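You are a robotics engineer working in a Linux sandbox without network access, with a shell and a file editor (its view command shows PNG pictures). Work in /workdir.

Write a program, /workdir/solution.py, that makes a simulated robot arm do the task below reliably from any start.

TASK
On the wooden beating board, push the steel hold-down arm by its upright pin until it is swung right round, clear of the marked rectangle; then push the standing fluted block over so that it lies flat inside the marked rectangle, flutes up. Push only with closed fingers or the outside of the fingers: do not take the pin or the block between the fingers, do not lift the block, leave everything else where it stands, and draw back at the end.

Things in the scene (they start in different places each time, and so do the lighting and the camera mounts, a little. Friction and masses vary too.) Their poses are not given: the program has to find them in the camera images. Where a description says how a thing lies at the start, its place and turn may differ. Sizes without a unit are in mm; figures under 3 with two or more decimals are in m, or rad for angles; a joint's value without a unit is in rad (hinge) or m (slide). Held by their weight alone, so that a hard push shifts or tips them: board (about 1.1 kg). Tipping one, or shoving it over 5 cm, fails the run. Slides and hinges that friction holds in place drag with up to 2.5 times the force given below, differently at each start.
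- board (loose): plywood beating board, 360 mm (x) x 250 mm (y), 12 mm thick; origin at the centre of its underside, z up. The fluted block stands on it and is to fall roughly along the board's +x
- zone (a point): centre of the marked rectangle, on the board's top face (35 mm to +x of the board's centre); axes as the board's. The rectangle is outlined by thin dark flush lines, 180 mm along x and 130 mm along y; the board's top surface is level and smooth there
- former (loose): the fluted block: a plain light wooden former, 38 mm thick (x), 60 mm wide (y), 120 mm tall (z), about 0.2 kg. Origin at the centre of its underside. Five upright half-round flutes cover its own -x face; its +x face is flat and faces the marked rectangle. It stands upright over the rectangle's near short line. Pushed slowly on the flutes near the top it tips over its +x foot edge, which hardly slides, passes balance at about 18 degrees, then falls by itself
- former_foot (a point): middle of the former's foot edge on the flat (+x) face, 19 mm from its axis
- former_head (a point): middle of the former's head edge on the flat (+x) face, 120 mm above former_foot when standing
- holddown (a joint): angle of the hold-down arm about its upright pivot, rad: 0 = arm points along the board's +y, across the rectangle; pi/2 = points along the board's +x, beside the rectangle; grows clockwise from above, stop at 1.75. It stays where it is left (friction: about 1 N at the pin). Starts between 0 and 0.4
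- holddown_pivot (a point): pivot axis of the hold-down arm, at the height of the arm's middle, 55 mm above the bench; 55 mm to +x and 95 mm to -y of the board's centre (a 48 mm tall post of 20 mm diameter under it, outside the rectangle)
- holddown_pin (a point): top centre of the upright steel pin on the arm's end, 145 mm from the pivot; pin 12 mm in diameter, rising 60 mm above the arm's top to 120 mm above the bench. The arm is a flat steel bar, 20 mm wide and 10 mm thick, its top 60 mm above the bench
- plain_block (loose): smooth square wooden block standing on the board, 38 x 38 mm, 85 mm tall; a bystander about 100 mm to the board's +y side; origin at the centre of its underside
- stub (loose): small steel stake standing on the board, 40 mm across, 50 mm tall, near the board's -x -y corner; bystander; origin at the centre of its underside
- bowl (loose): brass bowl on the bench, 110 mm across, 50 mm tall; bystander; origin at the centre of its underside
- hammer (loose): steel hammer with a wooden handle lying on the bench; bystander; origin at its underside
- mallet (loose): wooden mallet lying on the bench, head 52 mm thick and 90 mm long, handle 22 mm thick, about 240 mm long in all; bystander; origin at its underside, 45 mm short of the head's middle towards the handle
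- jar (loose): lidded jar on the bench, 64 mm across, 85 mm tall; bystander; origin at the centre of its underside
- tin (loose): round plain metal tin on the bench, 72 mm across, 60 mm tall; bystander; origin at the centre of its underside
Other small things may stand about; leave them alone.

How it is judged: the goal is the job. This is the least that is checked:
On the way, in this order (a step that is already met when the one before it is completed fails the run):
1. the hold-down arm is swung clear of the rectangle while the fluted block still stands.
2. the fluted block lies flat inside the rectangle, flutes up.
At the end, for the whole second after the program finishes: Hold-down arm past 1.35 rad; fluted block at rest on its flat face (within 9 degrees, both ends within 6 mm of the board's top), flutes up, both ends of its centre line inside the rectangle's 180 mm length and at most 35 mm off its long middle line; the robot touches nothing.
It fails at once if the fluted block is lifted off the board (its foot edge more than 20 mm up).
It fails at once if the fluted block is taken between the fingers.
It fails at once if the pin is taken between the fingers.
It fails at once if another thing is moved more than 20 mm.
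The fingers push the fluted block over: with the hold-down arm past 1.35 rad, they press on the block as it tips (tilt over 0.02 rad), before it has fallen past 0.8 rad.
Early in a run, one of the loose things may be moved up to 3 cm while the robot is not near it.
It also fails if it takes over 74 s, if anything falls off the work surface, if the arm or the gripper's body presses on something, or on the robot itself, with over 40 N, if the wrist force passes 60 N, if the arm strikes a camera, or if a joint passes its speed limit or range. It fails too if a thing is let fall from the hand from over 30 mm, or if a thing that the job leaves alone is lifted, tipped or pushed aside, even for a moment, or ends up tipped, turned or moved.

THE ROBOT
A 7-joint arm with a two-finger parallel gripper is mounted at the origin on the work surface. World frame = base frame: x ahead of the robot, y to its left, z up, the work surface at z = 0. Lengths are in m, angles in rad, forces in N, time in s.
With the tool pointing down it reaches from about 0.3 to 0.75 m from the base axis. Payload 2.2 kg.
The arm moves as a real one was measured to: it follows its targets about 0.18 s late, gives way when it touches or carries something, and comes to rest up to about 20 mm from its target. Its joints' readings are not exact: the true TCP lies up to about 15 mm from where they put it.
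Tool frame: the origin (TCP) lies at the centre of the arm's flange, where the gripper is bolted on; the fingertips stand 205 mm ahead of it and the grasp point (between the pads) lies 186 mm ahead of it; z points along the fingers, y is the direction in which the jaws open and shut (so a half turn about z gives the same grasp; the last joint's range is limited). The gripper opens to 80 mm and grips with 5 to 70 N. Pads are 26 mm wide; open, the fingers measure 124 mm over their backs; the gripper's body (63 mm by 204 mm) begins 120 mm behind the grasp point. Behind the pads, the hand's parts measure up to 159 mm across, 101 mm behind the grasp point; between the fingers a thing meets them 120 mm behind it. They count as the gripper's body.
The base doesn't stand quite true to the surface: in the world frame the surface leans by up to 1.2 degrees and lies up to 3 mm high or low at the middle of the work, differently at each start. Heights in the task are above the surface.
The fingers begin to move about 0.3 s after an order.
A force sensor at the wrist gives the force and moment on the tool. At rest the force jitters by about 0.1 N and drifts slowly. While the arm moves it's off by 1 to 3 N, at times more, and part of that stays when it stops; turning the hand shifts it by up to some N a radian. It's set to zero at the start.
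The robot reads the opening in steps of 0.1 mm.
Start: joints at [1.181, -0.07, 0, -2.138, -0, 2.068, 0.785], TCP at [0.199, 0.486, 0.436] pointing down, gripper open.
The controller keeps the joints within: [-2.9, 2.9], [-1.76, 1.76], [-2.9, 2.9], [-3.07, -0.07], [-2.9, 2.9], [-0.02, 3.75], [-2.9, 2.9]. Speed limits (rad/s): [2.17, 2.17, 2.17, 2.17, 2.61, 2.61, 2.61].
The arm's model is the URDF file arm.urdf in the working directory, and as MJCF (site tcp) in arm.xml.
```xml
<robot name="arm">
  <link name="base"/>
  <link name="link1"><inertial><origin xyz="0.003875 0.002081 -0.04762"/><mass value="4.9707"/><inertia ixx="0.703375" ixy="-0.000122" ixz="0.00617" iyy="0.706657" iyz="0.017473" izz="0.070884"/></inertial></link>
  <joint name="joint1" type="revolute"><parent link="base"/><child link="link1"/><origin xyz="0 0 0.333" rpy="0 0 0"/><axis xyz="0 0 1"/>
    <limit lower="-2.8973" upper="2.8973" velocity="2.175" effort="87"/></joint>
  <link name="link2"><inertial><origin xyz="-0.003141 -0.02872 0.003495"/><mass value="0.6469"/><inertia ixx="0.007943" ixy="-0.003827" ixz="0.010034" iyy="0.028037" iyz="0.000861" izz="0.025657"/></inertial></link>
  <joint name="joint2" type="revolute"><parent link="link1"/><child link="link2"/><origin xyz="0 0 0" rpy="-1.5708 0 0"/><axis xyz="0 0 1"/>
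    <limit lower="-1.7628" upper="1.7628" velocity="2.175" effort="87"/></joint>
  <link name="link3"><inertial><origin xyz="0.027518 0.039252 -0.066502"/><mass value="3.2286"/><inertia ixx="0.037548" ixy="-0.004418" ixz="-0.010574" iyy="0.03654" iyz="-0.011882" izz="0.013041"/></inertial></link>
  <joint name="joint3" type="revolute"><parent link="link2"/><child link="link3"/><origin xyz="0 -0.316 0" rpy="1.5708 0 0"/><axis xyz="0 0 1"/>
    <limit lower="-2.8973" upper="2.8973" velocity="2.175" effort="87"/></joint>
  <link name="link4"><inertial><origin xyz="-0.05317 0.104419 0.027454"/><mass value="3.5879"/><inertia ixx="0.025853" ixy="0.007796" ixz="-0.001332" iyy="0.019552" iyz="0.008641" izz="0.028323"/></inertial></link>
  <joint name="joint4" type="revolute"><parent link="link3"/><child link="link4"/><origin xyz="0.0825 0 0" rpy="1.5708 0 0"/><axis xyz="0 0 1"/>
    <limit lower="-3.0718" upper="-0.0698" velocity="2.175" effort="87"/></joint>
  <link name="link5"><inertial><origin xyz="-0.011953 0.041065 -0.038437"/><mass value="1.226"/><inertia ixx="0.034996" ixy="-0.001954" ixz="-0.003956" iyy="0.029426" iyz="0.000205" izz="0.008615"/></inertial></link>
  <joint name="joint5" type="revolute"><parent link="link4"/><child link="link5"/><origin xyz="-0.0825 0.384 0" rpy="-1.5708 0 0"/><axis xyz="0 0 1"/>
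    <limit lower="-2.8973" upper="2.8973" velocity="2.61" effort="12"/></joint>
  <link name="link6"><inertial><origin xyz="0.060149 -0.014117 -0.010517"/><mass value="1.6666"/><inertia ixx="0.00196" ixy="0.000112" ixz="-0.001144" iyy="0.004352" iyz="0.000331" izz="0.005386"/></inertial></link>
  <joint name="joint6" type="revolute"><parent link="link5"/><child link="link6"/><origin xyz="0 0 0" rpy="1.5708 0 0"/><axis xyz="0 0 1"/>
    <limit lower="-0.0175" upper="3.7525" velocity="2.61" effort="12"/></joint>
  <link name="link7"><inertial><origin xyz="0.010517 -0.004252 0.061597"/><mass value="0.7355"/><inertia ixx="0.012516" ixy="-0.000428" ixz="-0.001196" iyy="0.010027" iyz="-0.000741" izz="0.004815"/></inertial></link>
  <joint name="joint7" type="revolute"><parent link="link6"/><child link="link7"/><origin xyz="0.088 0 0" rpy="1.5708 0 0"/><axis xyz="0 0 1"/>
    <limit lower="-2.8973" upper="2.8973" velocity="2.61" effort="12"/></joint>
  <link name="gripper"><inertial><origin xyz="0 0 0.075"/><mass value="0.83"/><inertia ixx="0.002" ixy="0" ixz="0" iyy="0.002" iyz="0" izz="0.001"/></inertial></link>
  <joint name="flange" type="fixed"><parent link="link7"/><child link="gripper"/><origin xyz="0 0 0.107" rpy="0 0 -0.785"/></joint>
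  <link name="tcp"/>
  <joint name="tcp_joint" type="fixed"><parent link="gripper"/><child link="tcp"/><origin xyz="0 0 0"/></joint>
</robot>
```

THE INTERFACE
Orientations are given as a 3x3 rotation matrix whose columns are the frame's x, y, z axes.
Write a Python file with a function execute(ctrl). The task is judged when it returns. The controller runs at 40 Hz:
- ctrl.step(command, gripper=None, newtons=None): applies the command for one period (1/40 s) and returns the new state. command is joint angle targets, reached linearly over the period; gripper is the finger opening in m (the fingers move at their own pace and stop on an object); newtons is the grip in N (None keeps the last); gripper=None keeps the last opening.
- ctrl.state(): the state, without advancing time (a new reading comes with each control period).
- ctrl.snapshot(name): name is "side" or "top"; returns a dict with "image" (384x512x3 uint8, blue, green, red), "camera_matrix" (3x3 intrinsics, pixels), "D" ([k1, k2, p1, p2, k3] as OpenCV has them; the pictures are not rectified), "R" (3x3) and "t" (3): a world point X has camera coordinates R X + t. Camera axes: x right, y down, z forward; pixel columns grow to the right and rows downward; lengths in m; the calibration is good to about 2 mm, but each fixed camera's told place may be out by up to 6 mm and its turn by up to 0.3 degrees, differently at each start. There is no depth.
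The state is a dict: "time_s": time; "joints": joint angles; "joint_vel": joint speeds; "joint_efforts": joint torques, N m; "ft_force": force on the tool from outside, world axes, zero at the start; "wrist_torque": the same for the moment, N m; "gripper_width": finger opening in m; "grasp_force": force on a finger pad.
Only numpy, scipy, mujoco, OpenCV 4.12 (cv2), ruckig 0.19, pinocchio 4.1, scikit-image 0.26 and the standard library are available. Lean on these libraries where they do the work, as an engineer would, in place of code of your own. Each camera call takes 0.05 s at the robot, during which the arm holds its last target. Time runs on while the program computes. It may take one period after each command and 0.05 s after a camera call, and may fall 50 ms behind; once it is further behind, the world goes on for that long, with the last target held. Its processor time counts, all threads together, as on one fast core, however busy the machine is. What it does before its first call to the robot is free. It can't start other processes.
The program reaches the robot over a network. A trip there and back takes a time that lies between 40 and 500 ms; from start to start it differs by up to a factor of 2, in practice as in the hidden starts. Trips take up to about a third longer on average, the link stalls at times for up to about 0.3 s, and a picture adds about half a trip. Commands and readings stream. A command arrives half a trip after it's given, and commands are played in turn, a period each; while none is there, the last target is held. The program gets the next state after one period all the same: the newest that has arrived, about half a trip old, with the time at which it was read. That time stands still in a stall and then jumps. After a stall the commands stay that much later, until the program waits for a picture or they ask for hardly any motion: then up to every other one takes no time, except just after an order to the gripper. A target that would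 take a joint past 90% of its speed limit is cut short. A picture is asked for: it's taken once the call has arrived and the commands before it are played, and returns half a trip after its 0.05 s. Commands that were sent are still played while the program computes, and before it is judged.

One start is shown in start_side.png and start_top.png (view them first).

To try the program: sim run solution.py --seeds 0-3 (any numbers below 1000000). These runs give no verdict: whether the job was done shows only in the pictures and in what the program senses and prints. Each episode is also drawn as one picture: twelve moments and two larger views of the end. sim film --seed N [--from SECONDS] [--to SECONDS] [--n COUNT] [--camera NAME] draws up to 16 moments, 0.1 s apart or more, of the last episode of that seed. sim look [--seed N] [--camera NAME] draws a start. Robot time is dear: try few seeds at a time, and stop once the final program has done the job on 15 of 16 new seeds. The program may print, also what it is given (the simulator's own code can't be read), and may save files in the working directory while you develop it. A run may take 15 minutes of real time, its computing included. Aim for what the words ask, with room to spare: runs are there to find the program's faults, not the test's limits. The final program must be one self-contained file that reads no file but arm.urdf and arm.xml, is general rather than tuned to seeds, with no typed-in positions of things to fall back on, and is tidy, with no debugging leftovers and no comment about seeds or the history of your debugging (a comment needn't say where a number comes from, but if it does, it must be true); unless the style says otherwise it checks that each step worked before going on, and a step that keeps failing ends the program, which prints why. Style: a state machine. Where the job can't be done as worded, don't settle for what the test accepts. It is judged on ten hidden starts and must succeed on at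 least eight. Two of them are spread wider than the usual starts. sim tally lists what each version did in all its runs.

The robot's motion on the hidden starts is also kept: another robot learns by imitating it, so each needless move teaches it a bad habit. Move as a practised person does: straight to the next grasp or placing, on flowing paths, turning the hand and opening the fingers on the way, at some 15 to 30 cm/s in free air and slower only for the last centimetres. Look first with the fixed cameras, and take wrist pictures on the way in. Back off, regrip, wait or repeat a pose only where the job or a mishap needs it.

View /workdir/start_side.png

View /workdir/start_top.png

```bash
cd /workdir; ls -la; cat arm.xml; sim --help; nproc; python -V
```

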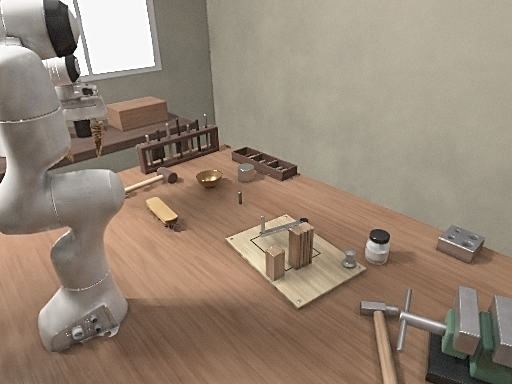

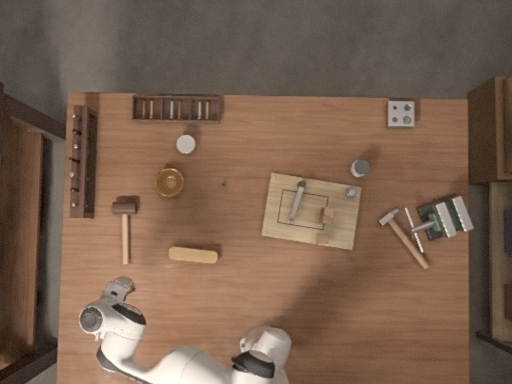

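```text
total 560
drwxr-xr-x  3 agent agent   4096 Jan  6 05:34 .
drwxr-xr-x 23 root  root    4096 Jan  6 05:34 ..
-rw-r--r--  1 agent agent   3563 Jan  1  1970 arm.urdf
-rw-r--r--  1 agent agent   2535 Jan  1  1970 arm.xml
drwxr-xr-x  2 agent agent   4096 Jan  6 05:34 pics
-rw-r--r--  1 agent agent 285511 Jan  1  1970 start_side.png
-rw-r--r--  1 agent agent 264473 Jan  1  1970 start_top.png
<mujoco model="arm">
  <compiler angle="radian" eulerseq="XYZ"/>
  <worldbody>
    <body name="link1" pos="0 0 0.333" euler="0 0 0">
      <joint name="joint1" axis="0 0 1" range="-2.8973 2.8973" armature="0.0347"/>
      <inertial pos="0.003875 0.002081 -0.04762" mass="4.9707" fullinertia="0.703375 0.706657 0.070884 -0.000122 0.00617 0.017473"/>
      <body name="link2" pos="0 0 0" euler="-1.5708 0 0">
        <joint name="joint2" axis="0 0 1" range="-1.7628 1.7628" armature="0.0878"/>
        <inertial pos="-0.003141 -0.02872 0.003495" mass="0.6469" fullinertia="0.007943 0.028037 0.025657 -0.003827 0.010034 0.000861"/>
        <body name="link3" pos="0 -0.316 0" euler="1.5708 0 0">
          <joint name="joint3" axis="0 0 1" range="-2.8973 2.8973" armature="0.0958"/>
          <inertial pos="0.027518 0.039252 -0.066502" mass="3.2286" fullinertia="0.037548 0.03654 0.013041 -0.004418 -0.010574 -0.011882"/>
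          <body name="link4" pos="0.0825 0 0" euler="1.5708 0 0">
            <joint name="joint4" axis="0 0 1" range="-3.0718 -0.0698" armature="0.032"/>
            <inertial pos="-0.05317 0.104419 0.027454" mass="3.5879" fullinertia="0.025853 0.019552 0.028323 0.007796 -0.001332 0.008641"/>
            <body name="link5" pos="-0.0825 0.384 0" euler="-1.5708 0 0">
              <joint name="joint5" axis="0 0 1" range="-2.8973 2.8973" armature="0.0621"/>
              <inertial pos="-0.011953 0.041065 -0.038437" mass="1.226" fullinertia="0.034996 0.029426 0.008615 -0.001954 -0.003956 0.000205"/>
              <body name="link6" pos="0 0 0" euler="1.5708 0 0">
                <joint name="joint6" axis="0 0 1" range="-0.0175 3.7525" armature="0.0664"/>
                <inertial pos="0.060149 -0.014117 -0.010517" mass="1.6666" fullinertia="0.00196 0.004352 0.005386 0.000112 -0.001144 0.000331"/>
                <body name="link7" pos="0.088 0 0" euler="1.5708 0 0">
                  <joint name="joint7" axis="0 0 1" range="-2.8973 2.8973" armature="0.021"/>
                  <inertial pos="0.010517 -0.004252 0.061597" mass="0.7355" fullinertia="0.012516 0.010027 0.004815 -0.000428 -0.001196 -0.000741"/>
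                  <body name="gripper" pos="0 0 0.107" euler="0 0 -0.785">
                    <inertial pos="0 0 0.075" mass="0.83" diaginertia="0.002 0.002 0.001"/>
                    <site name="tcp" pos="0 0 0"/>
                  </body>
                </body>
              </body>
            </body>
          </body>
        </body>
      </body>
    </body>
  </worldbody>
</mujoco>usage: sim [-h] {run,look,film,tally} ...

positional arguments:
  {run,look,film,tally}

options:
  -h, --help            show this help message and exit
4
Python 3.13.15
```

```bash
cd /workdir; for c in run look film tally; do sim $c --help; done; ls pics; python -c "
import cv2
for n,b in (('side',(215,190,385,320)),('top',(250,150,380,260))):
    im=cv2.imread(f'start_{n}.png'); print(im.shape)
    cv2.imwrite(f'/tmp/c_{n}.png',cv2.resize(im[b[1]:b[3],b[0]:b[2]],None,fx=7,fy=7,interpolation=cv2.INTER_CUBIC))
"
```

View /tmp/c_side.png

View /tmp/c_top.png

```text
usage: sim run [-h] [--seeds SEEDS] [--film] program

positional arguments:
  program

options:
  -h, --help     show this help message and exit
  --seeds SEEDS
  --film
usage: sim look [-h] [--seed SEED] [--camera CAMERA]

options:
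  -h, --help       show this help message and exit
  --seed SEED
  --camera CAMERA
usage: sim film [-h] [--seed SEED] [--from START] [--to STOP] [--n N]
                [--camera CAMERA]

options:
  -h, --help       show this help message and exit
  --seed SEED
  --from START
  --to STOP
  --n N
  --camera CAMERA
usage: sim tally [-h] [program]

positional arguments:
  program

options:
  -h, --help  show this help message and exit
(384, 512, 3)
(384, 512, 3)
```

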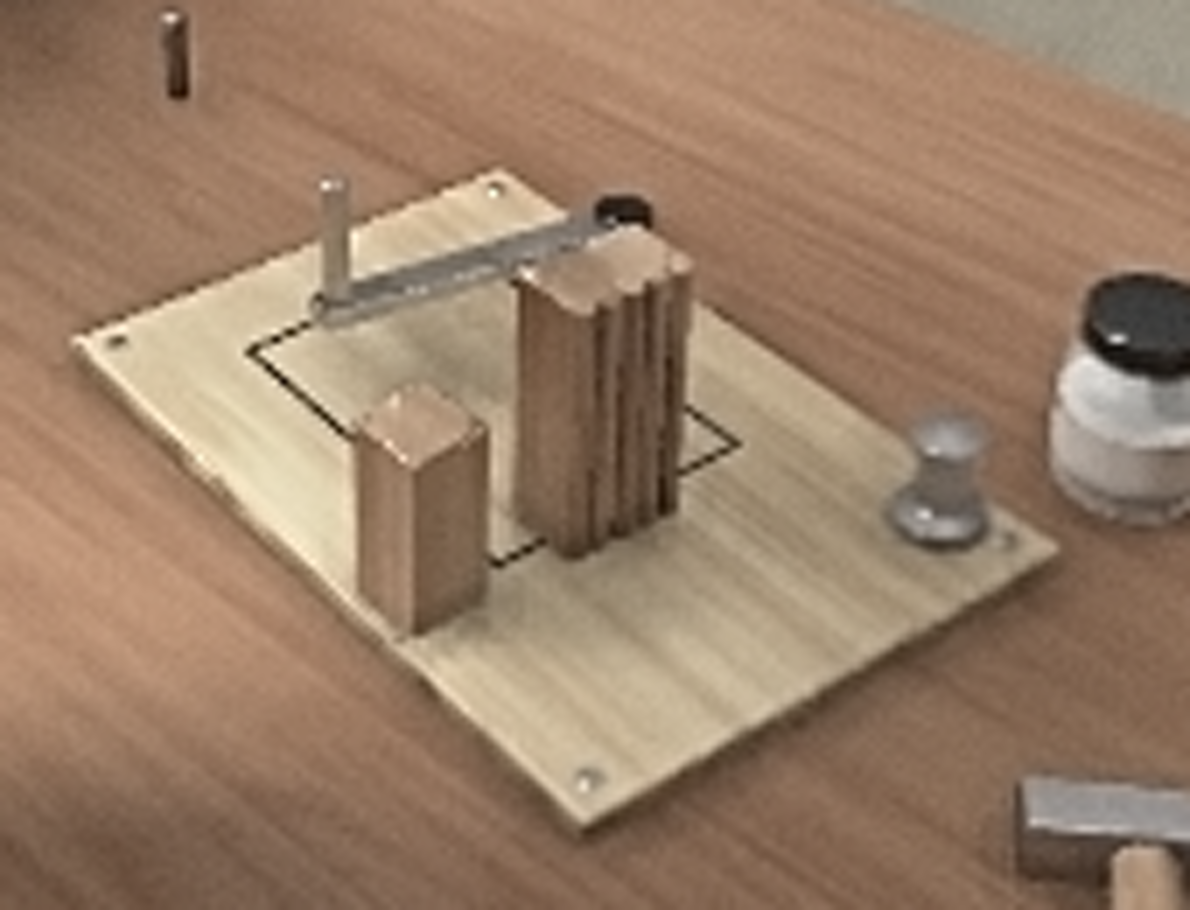

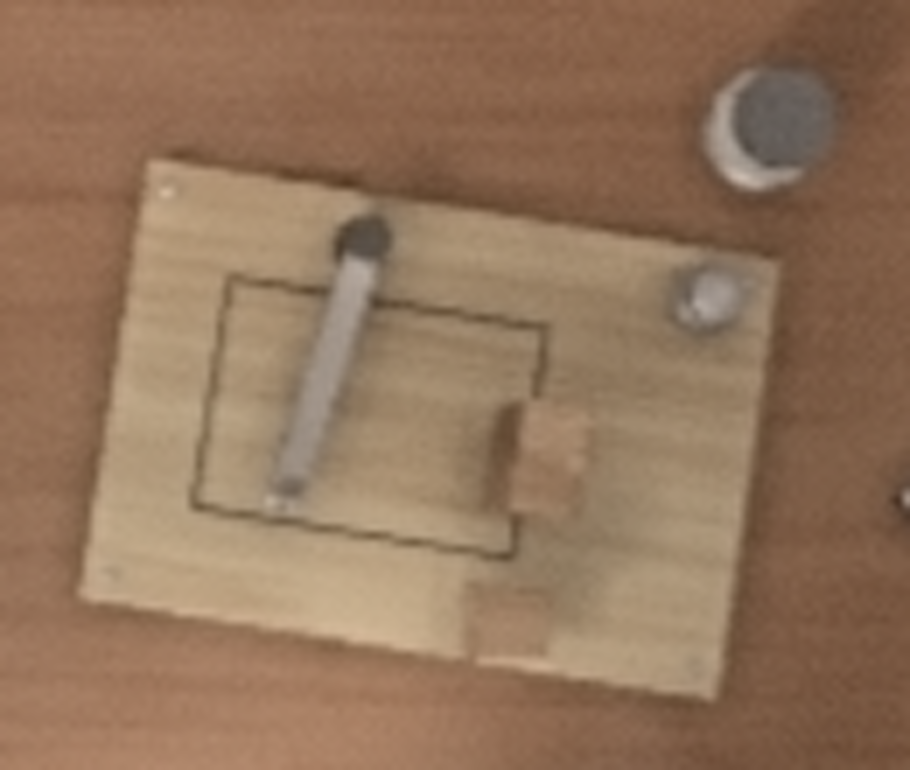

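```bash
cd /workdir; mkdir -p dev data; cat > dev/grab.py <<'E'
import pickle, time, numpy as np, os
def execute(ctrl):
    s=ctrl.state(); print(s)
    out={}
    for n in ('top','side'):
        out[n]=ctrl.snapshot(n); print(n,ctrl.state()['time_s'],{k:v for k,v in out[n].items() if k!='image'})
    k=len(os.listdir('data'))
    pickle.dump(out,open(f'data/g{time.time_ns()}.pkl','wb'))
E
time sim run dev/grab.py --seeds 0-1; ls data pics; sim look --seed 2; sim tally
```

```text
seed 0: ran (1.92 s)
  peaks (forces smoothed over 0.04 s; joint_speed as a share of its limit): {'wrist_N': 0.02, 'joint_speed': 0.0}
  printed:
    {'time_s': 0.0, 'joints': array([ 1.18099856e+00, -6.50875151e-02,  3.42341863e-06, -2.13770862e+00,
            1.76394049e-08,  2.06785558e+00,  7.85003173e-01]), 'joint_vel': array([-6.51410362e-04,  1.39279976e-04, -4.78365118e-04, -6.22511938e-04,
            3.17492835e-04,  4.89235910e-04, -5.87299229e-05]), 'joint_efforts': array([-1.50777766e-01, -2.88547564e+01, -1.93638375e-01,  2.29572425e+01,
            5.47896480e-01,  2.47070078e+00,  1.86852264e-02]), 'ft_force': array([0., 0., 0.]), 'wrist_torque': array([-0.00174354, -0.00112778, -0.00262255]), 'grasp_force': 0.0, 'gripper_width': 0.080512}
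    top 0.2167 {'camera_matrix': array([[526.03115494,   0.        , 260.76314833],
           [  0.        , 526.03115494, 194.60756074],
           [  0.        ,   0.        ,   1.        ]]), 'D': array([0.00297581, 0.        , 0.        , 0.        , 0.        ]), 'R': array([[-0.00735975, -0.99991755, -0.01052279],
           [-0.99782769,  0.00803247, -0.06538637],
           [ 0.0654655 ,  0.0100187 , -0.99780454]]), 't': array([0.01689923, 0.584285  , 2.02722612])}
    side 0.525 {'camera_matrix': array([[351.31754374,   0.        , 257.47571707],
           [  0.        , 351.31754374, 190.60656651],
           [  0.        ,   0.        ,   1.        ]]), 'D': array([-0.04267519,  0.        ,  0.        ,  0.        ,  0.        ]), 'R': array([[ 7.24418145e-01, -6.89360820e-01,  1.07696200e-04],
           [-3.10596309e-01, -3.26531093e-01, -8.92696689e-01],
           [ 6.15425288e-01,  6.46652229e-01, -4.50657974e-01]]), 't': array([-0.41402732,  0.27461775,  0.84875721])}
seed 1: ran (1.83 s)
  peaks (forces smoothed over 0.04 s; joint_speed as a share of its limit): {'wrist_N': 0.04, 'joint_speed': 0.0}
  printed:
    {'time_s': 0.0, 'joints': array([ 1.18100029e+00, -6.50878809e-02,  3.91298377e-07, -2.13770538e+00,
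            3.47577072e-07,  2.06785857e+00,  7.84999144e-01]), 'joint_vel': array([-0.00067874,  0.00067602,  0.00066587,  0.00072354,  0.00048299,
            0.00034373,  0.00024535]), 'joint_efforts': array([-4.58852421e-01, -2.83651317e+01, -5.04783193e-01,  2.31131860e+01,
            5.70998981e-01,  2.52087753e+00,  1.84911114e-02]), 'ft_force': array([0., 0., 0.]), 'wrist_torque': array([ 0.00258796, -0.00592114,  0.00175183]), 'grasp_force': 0.0, 'gripper_width': 0.080512}
    top 0.2 {'camera_matrix': array([[526.03115494,   0.        , 260.76314833],
           [  0.        , 526.03115494, 194.60756074],
           [  0.        ,   0.        ,   1.        ]]), 'D': array([0.00297581, 0.        , 0.        , 0.        , 0.        ]), 'R': array([[-0.02021215, -0.99979255, -0.00251628],
           [-0.99829858,  0.0203195 , -0.054654  ],
           [ 0.0546938 ,  0.00140732, -0.99850218]]), 't': array([0.04235834, 0.5790878 , 2.05292638])}
    side 0.4333 {'camera_matrix': array([[351.31754374,   0.        , 257.47571707],
           [  0.        , 351.31754374, 190.60656651],
           [  0.        ,   0.        ,   1.        ]]), 'D': array([-0.04267519,  0.        ,  0.        ,  0.        ,  0.        ]), 'R': array([[ 0.71229185, -0.70101992, -0.03480518],
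           [-0.35853321, -0.32077184, -0.87667518],
           [ 0.60340224,  0.63692739, -0.47982209]]), 't': array([-0.39310745,  0.30136391,  0.85348587])}
2 run
data:
g1799213713079310976.pkl
g1799213713194604729.pkl

pics:
picture: /workdir/pics/look_1.png
version 1, dev/grab.py: 2 runs, on seeds 0-1; peak wrist force 0 N, highest fall 0 mm, largest shift of a thing to be left alone 0 mm
The program as it stands hasn't run.

real	0m2.384s
user	0m0.019s
sys	0m0.004s
```

View /workdir/pics/look_1.png

```bash
cd /workdir; python -c "
import cv2;print(cv2.imread('pics/look_1.png').shape)"; sim look --seed 2 --camera foo; sim look --seed 2 --camera top;  ls pics
```

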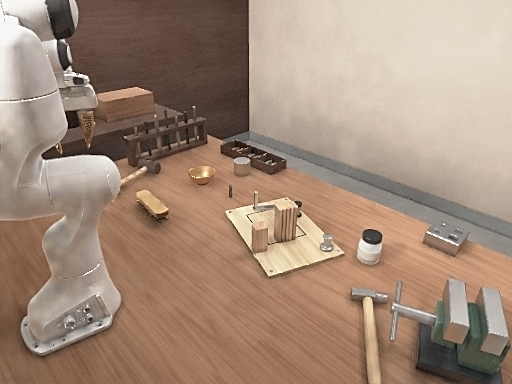

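```text
(384, 512, 3)
picture: /workdir/pics/look_3.png
look_1.png
look_3.png
refused: cameras: side, top
```

```bash
cd /workdir; rm data/*; cat > dev/grab.py <<'E'
import pickle, time
def execute(ctrl):
    out={n:ctrl.snapshot(n) for n in ('top','side')}
    f=f'data/g{time.time_ns()}.pkl'; print(f)
    pickle.dump(out,open(f,'wb'))
E
sim run dev/grab.py --seeds 0-23 > /tmp/o.txt; python - <<'E'
import re,os,pickle,cv2,numpy as np
t=open('/tmp/o.txt').read()
for s,f in re.findall(r'seed (\d+): ran.*?(data/g\d+.pkl)',t,re.S): os.rename(f,f'data/s{s}.pkl')
for n,b,k in (('side',(190,160,400,330),1.5),('top',(230,130,400,280),2)):
    ims=[cv2.resize(pickle.load(open(f'data/s{s}.pkl','rb'))[n]['image'][b[1]:b[3],b[0]:b[2]],None,fx=k,fy=k,interpolation=cv2.INTER_CUBIC) for s in range(24)]
    cv2.imwrite(f'/tmp/m_{n}.png',np.vstack([np.hstack(ims[i:i+6]) for i in range(0,24,6)]))
E
```

View /tmp/m_side.png

View /tmp/m_top.png

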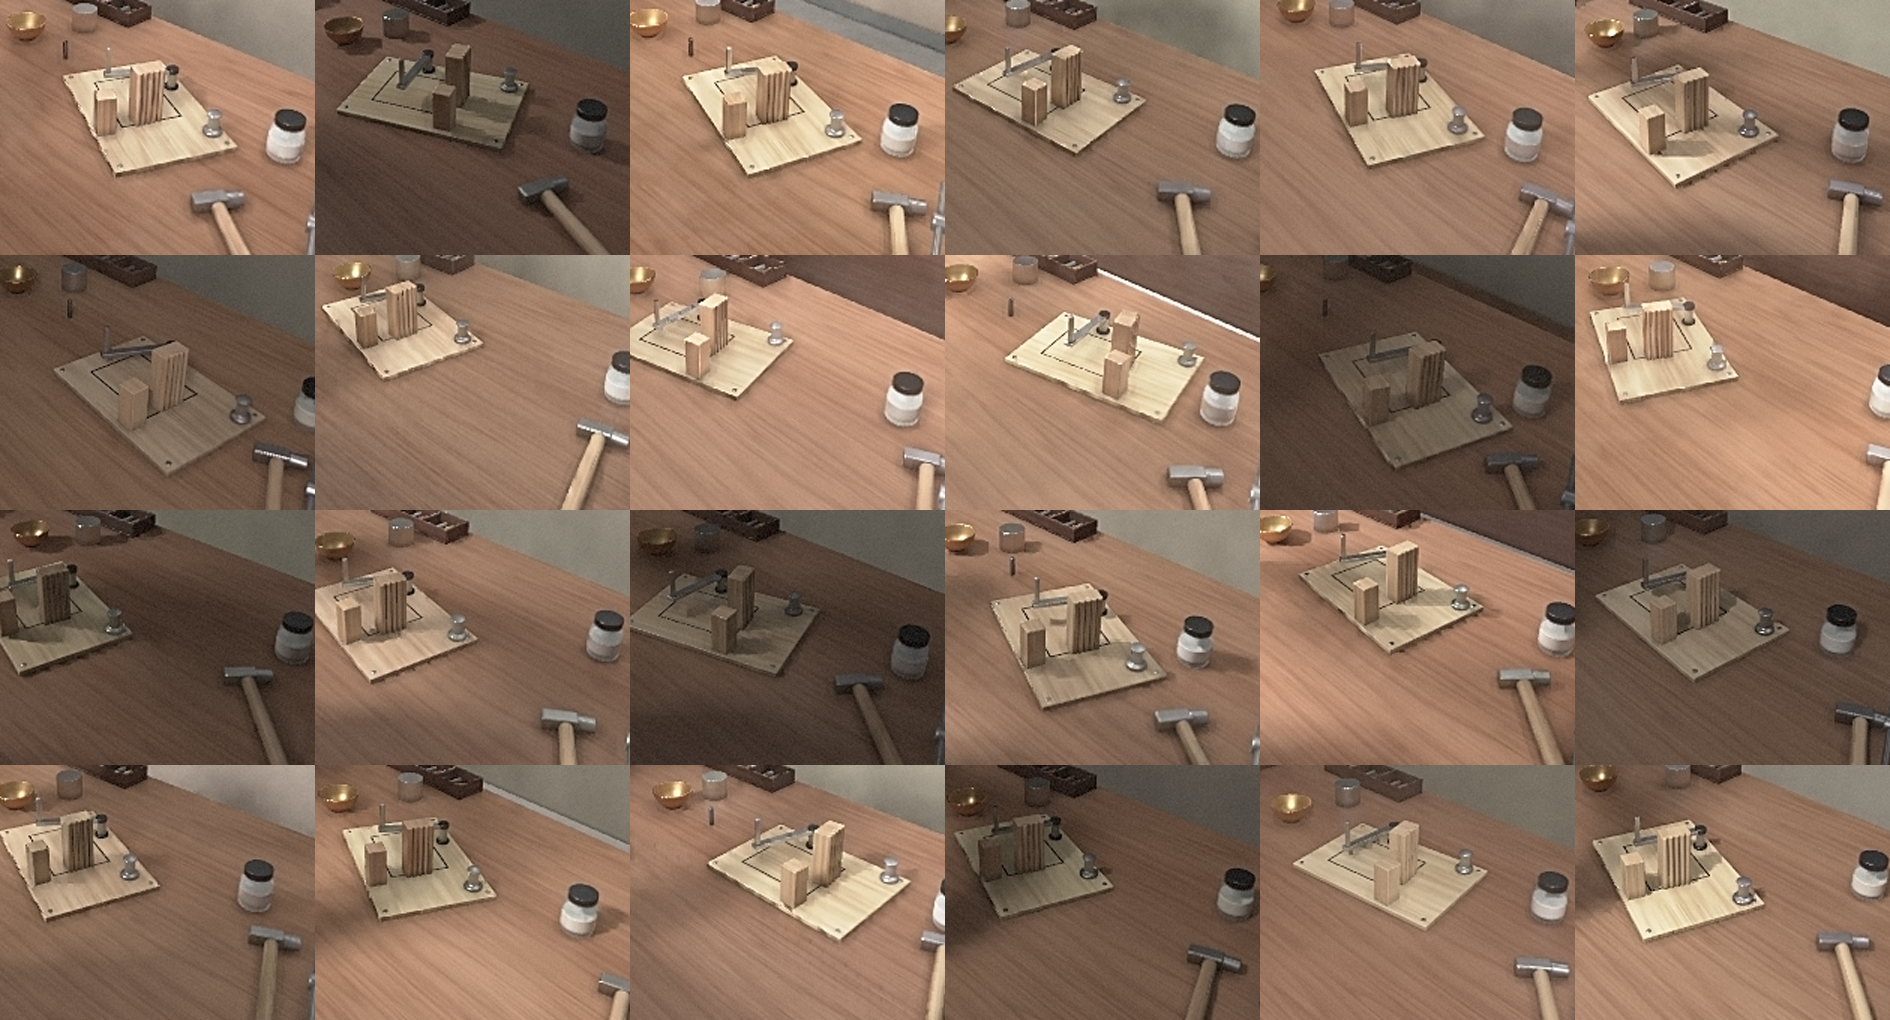

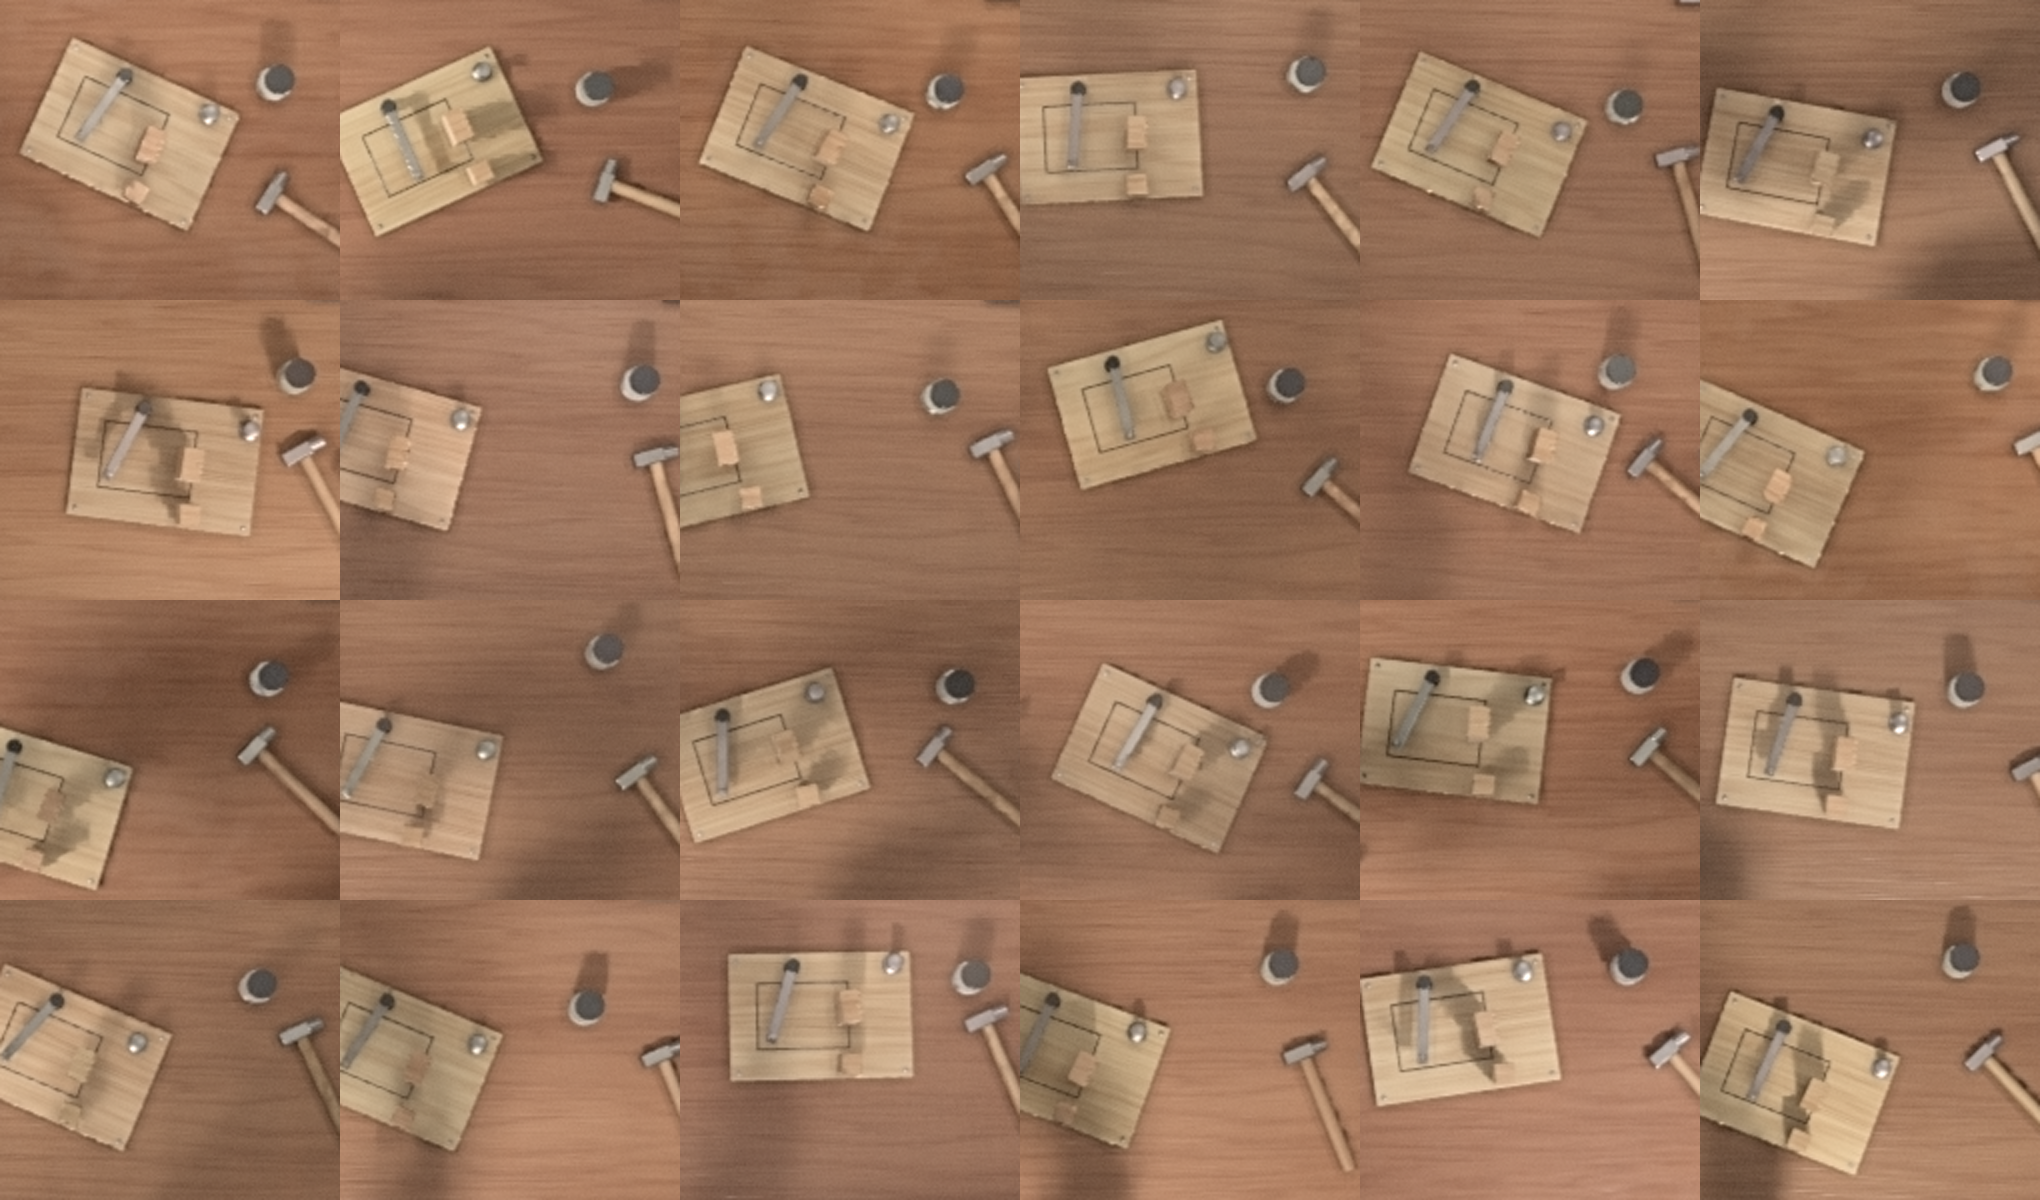

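```bash
cd /workdir; python - <<'E'
import pickle,cv2,numpy as np
rows=[]
for n,b in (('top',(200,130,400,280)),('side',(180,170,380,320))):
  for mode in range(3):
    r=[]
    for s in (1,7,10,13,15,21):
        im=pickle.load(open(f'data/s{s}.pkl','rb'))[n]['image'][b[1]:b[3],b[0]:b[2]]
        L=np.log(cv2.GaussianBlur(im.astype(np.float32),(0,0),.7)+4)
        f=[L[...,1]-L[...,2], L[...,1]-L[...,0], 2*L[...,1]-L[...,0]-L[...,2]][mode]
        f=(f-np.median(f))*[500,400,400][mode]+100
        r.append(cv2.resize(np.clip(f,0,255).astype(np.uint8),None,fx=1.6,fy=1.6))
    rows.append(np.hstack(r))
cv2.imwrite('/tmp/f.png',np.vstack(rows))
for s in range(6):
    d=pickle.load(open(f'data/s{s}.pkl','rb'))
    print([(-d[n]['R'].T@d[n]['t']).round(3) for n in d])
E
```

View /tmp/f.png

```text
[array([ 0.45 , -0.008,  2.061]), array([-0.137, -0.745,  0.628])]
[array([0.467, 0.028, 2.082]), array([-0.127, -0.723,  0.66 ])]
[array([0.436, 0.013, 2.084]), array([-0.144, -0.728,  0.656])]
[array([0.415, 0.014, 2.081]), array([-0.17 , -0.717,  0.613])]
[array([0.458, 0.02 , 2.088]), array([-0.114, -0.748,  0.676])]
[array([4.43e-01, 2.00e-03, 2.07e+00]), array([-0.155, -0.738,  0.64 ])]
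```

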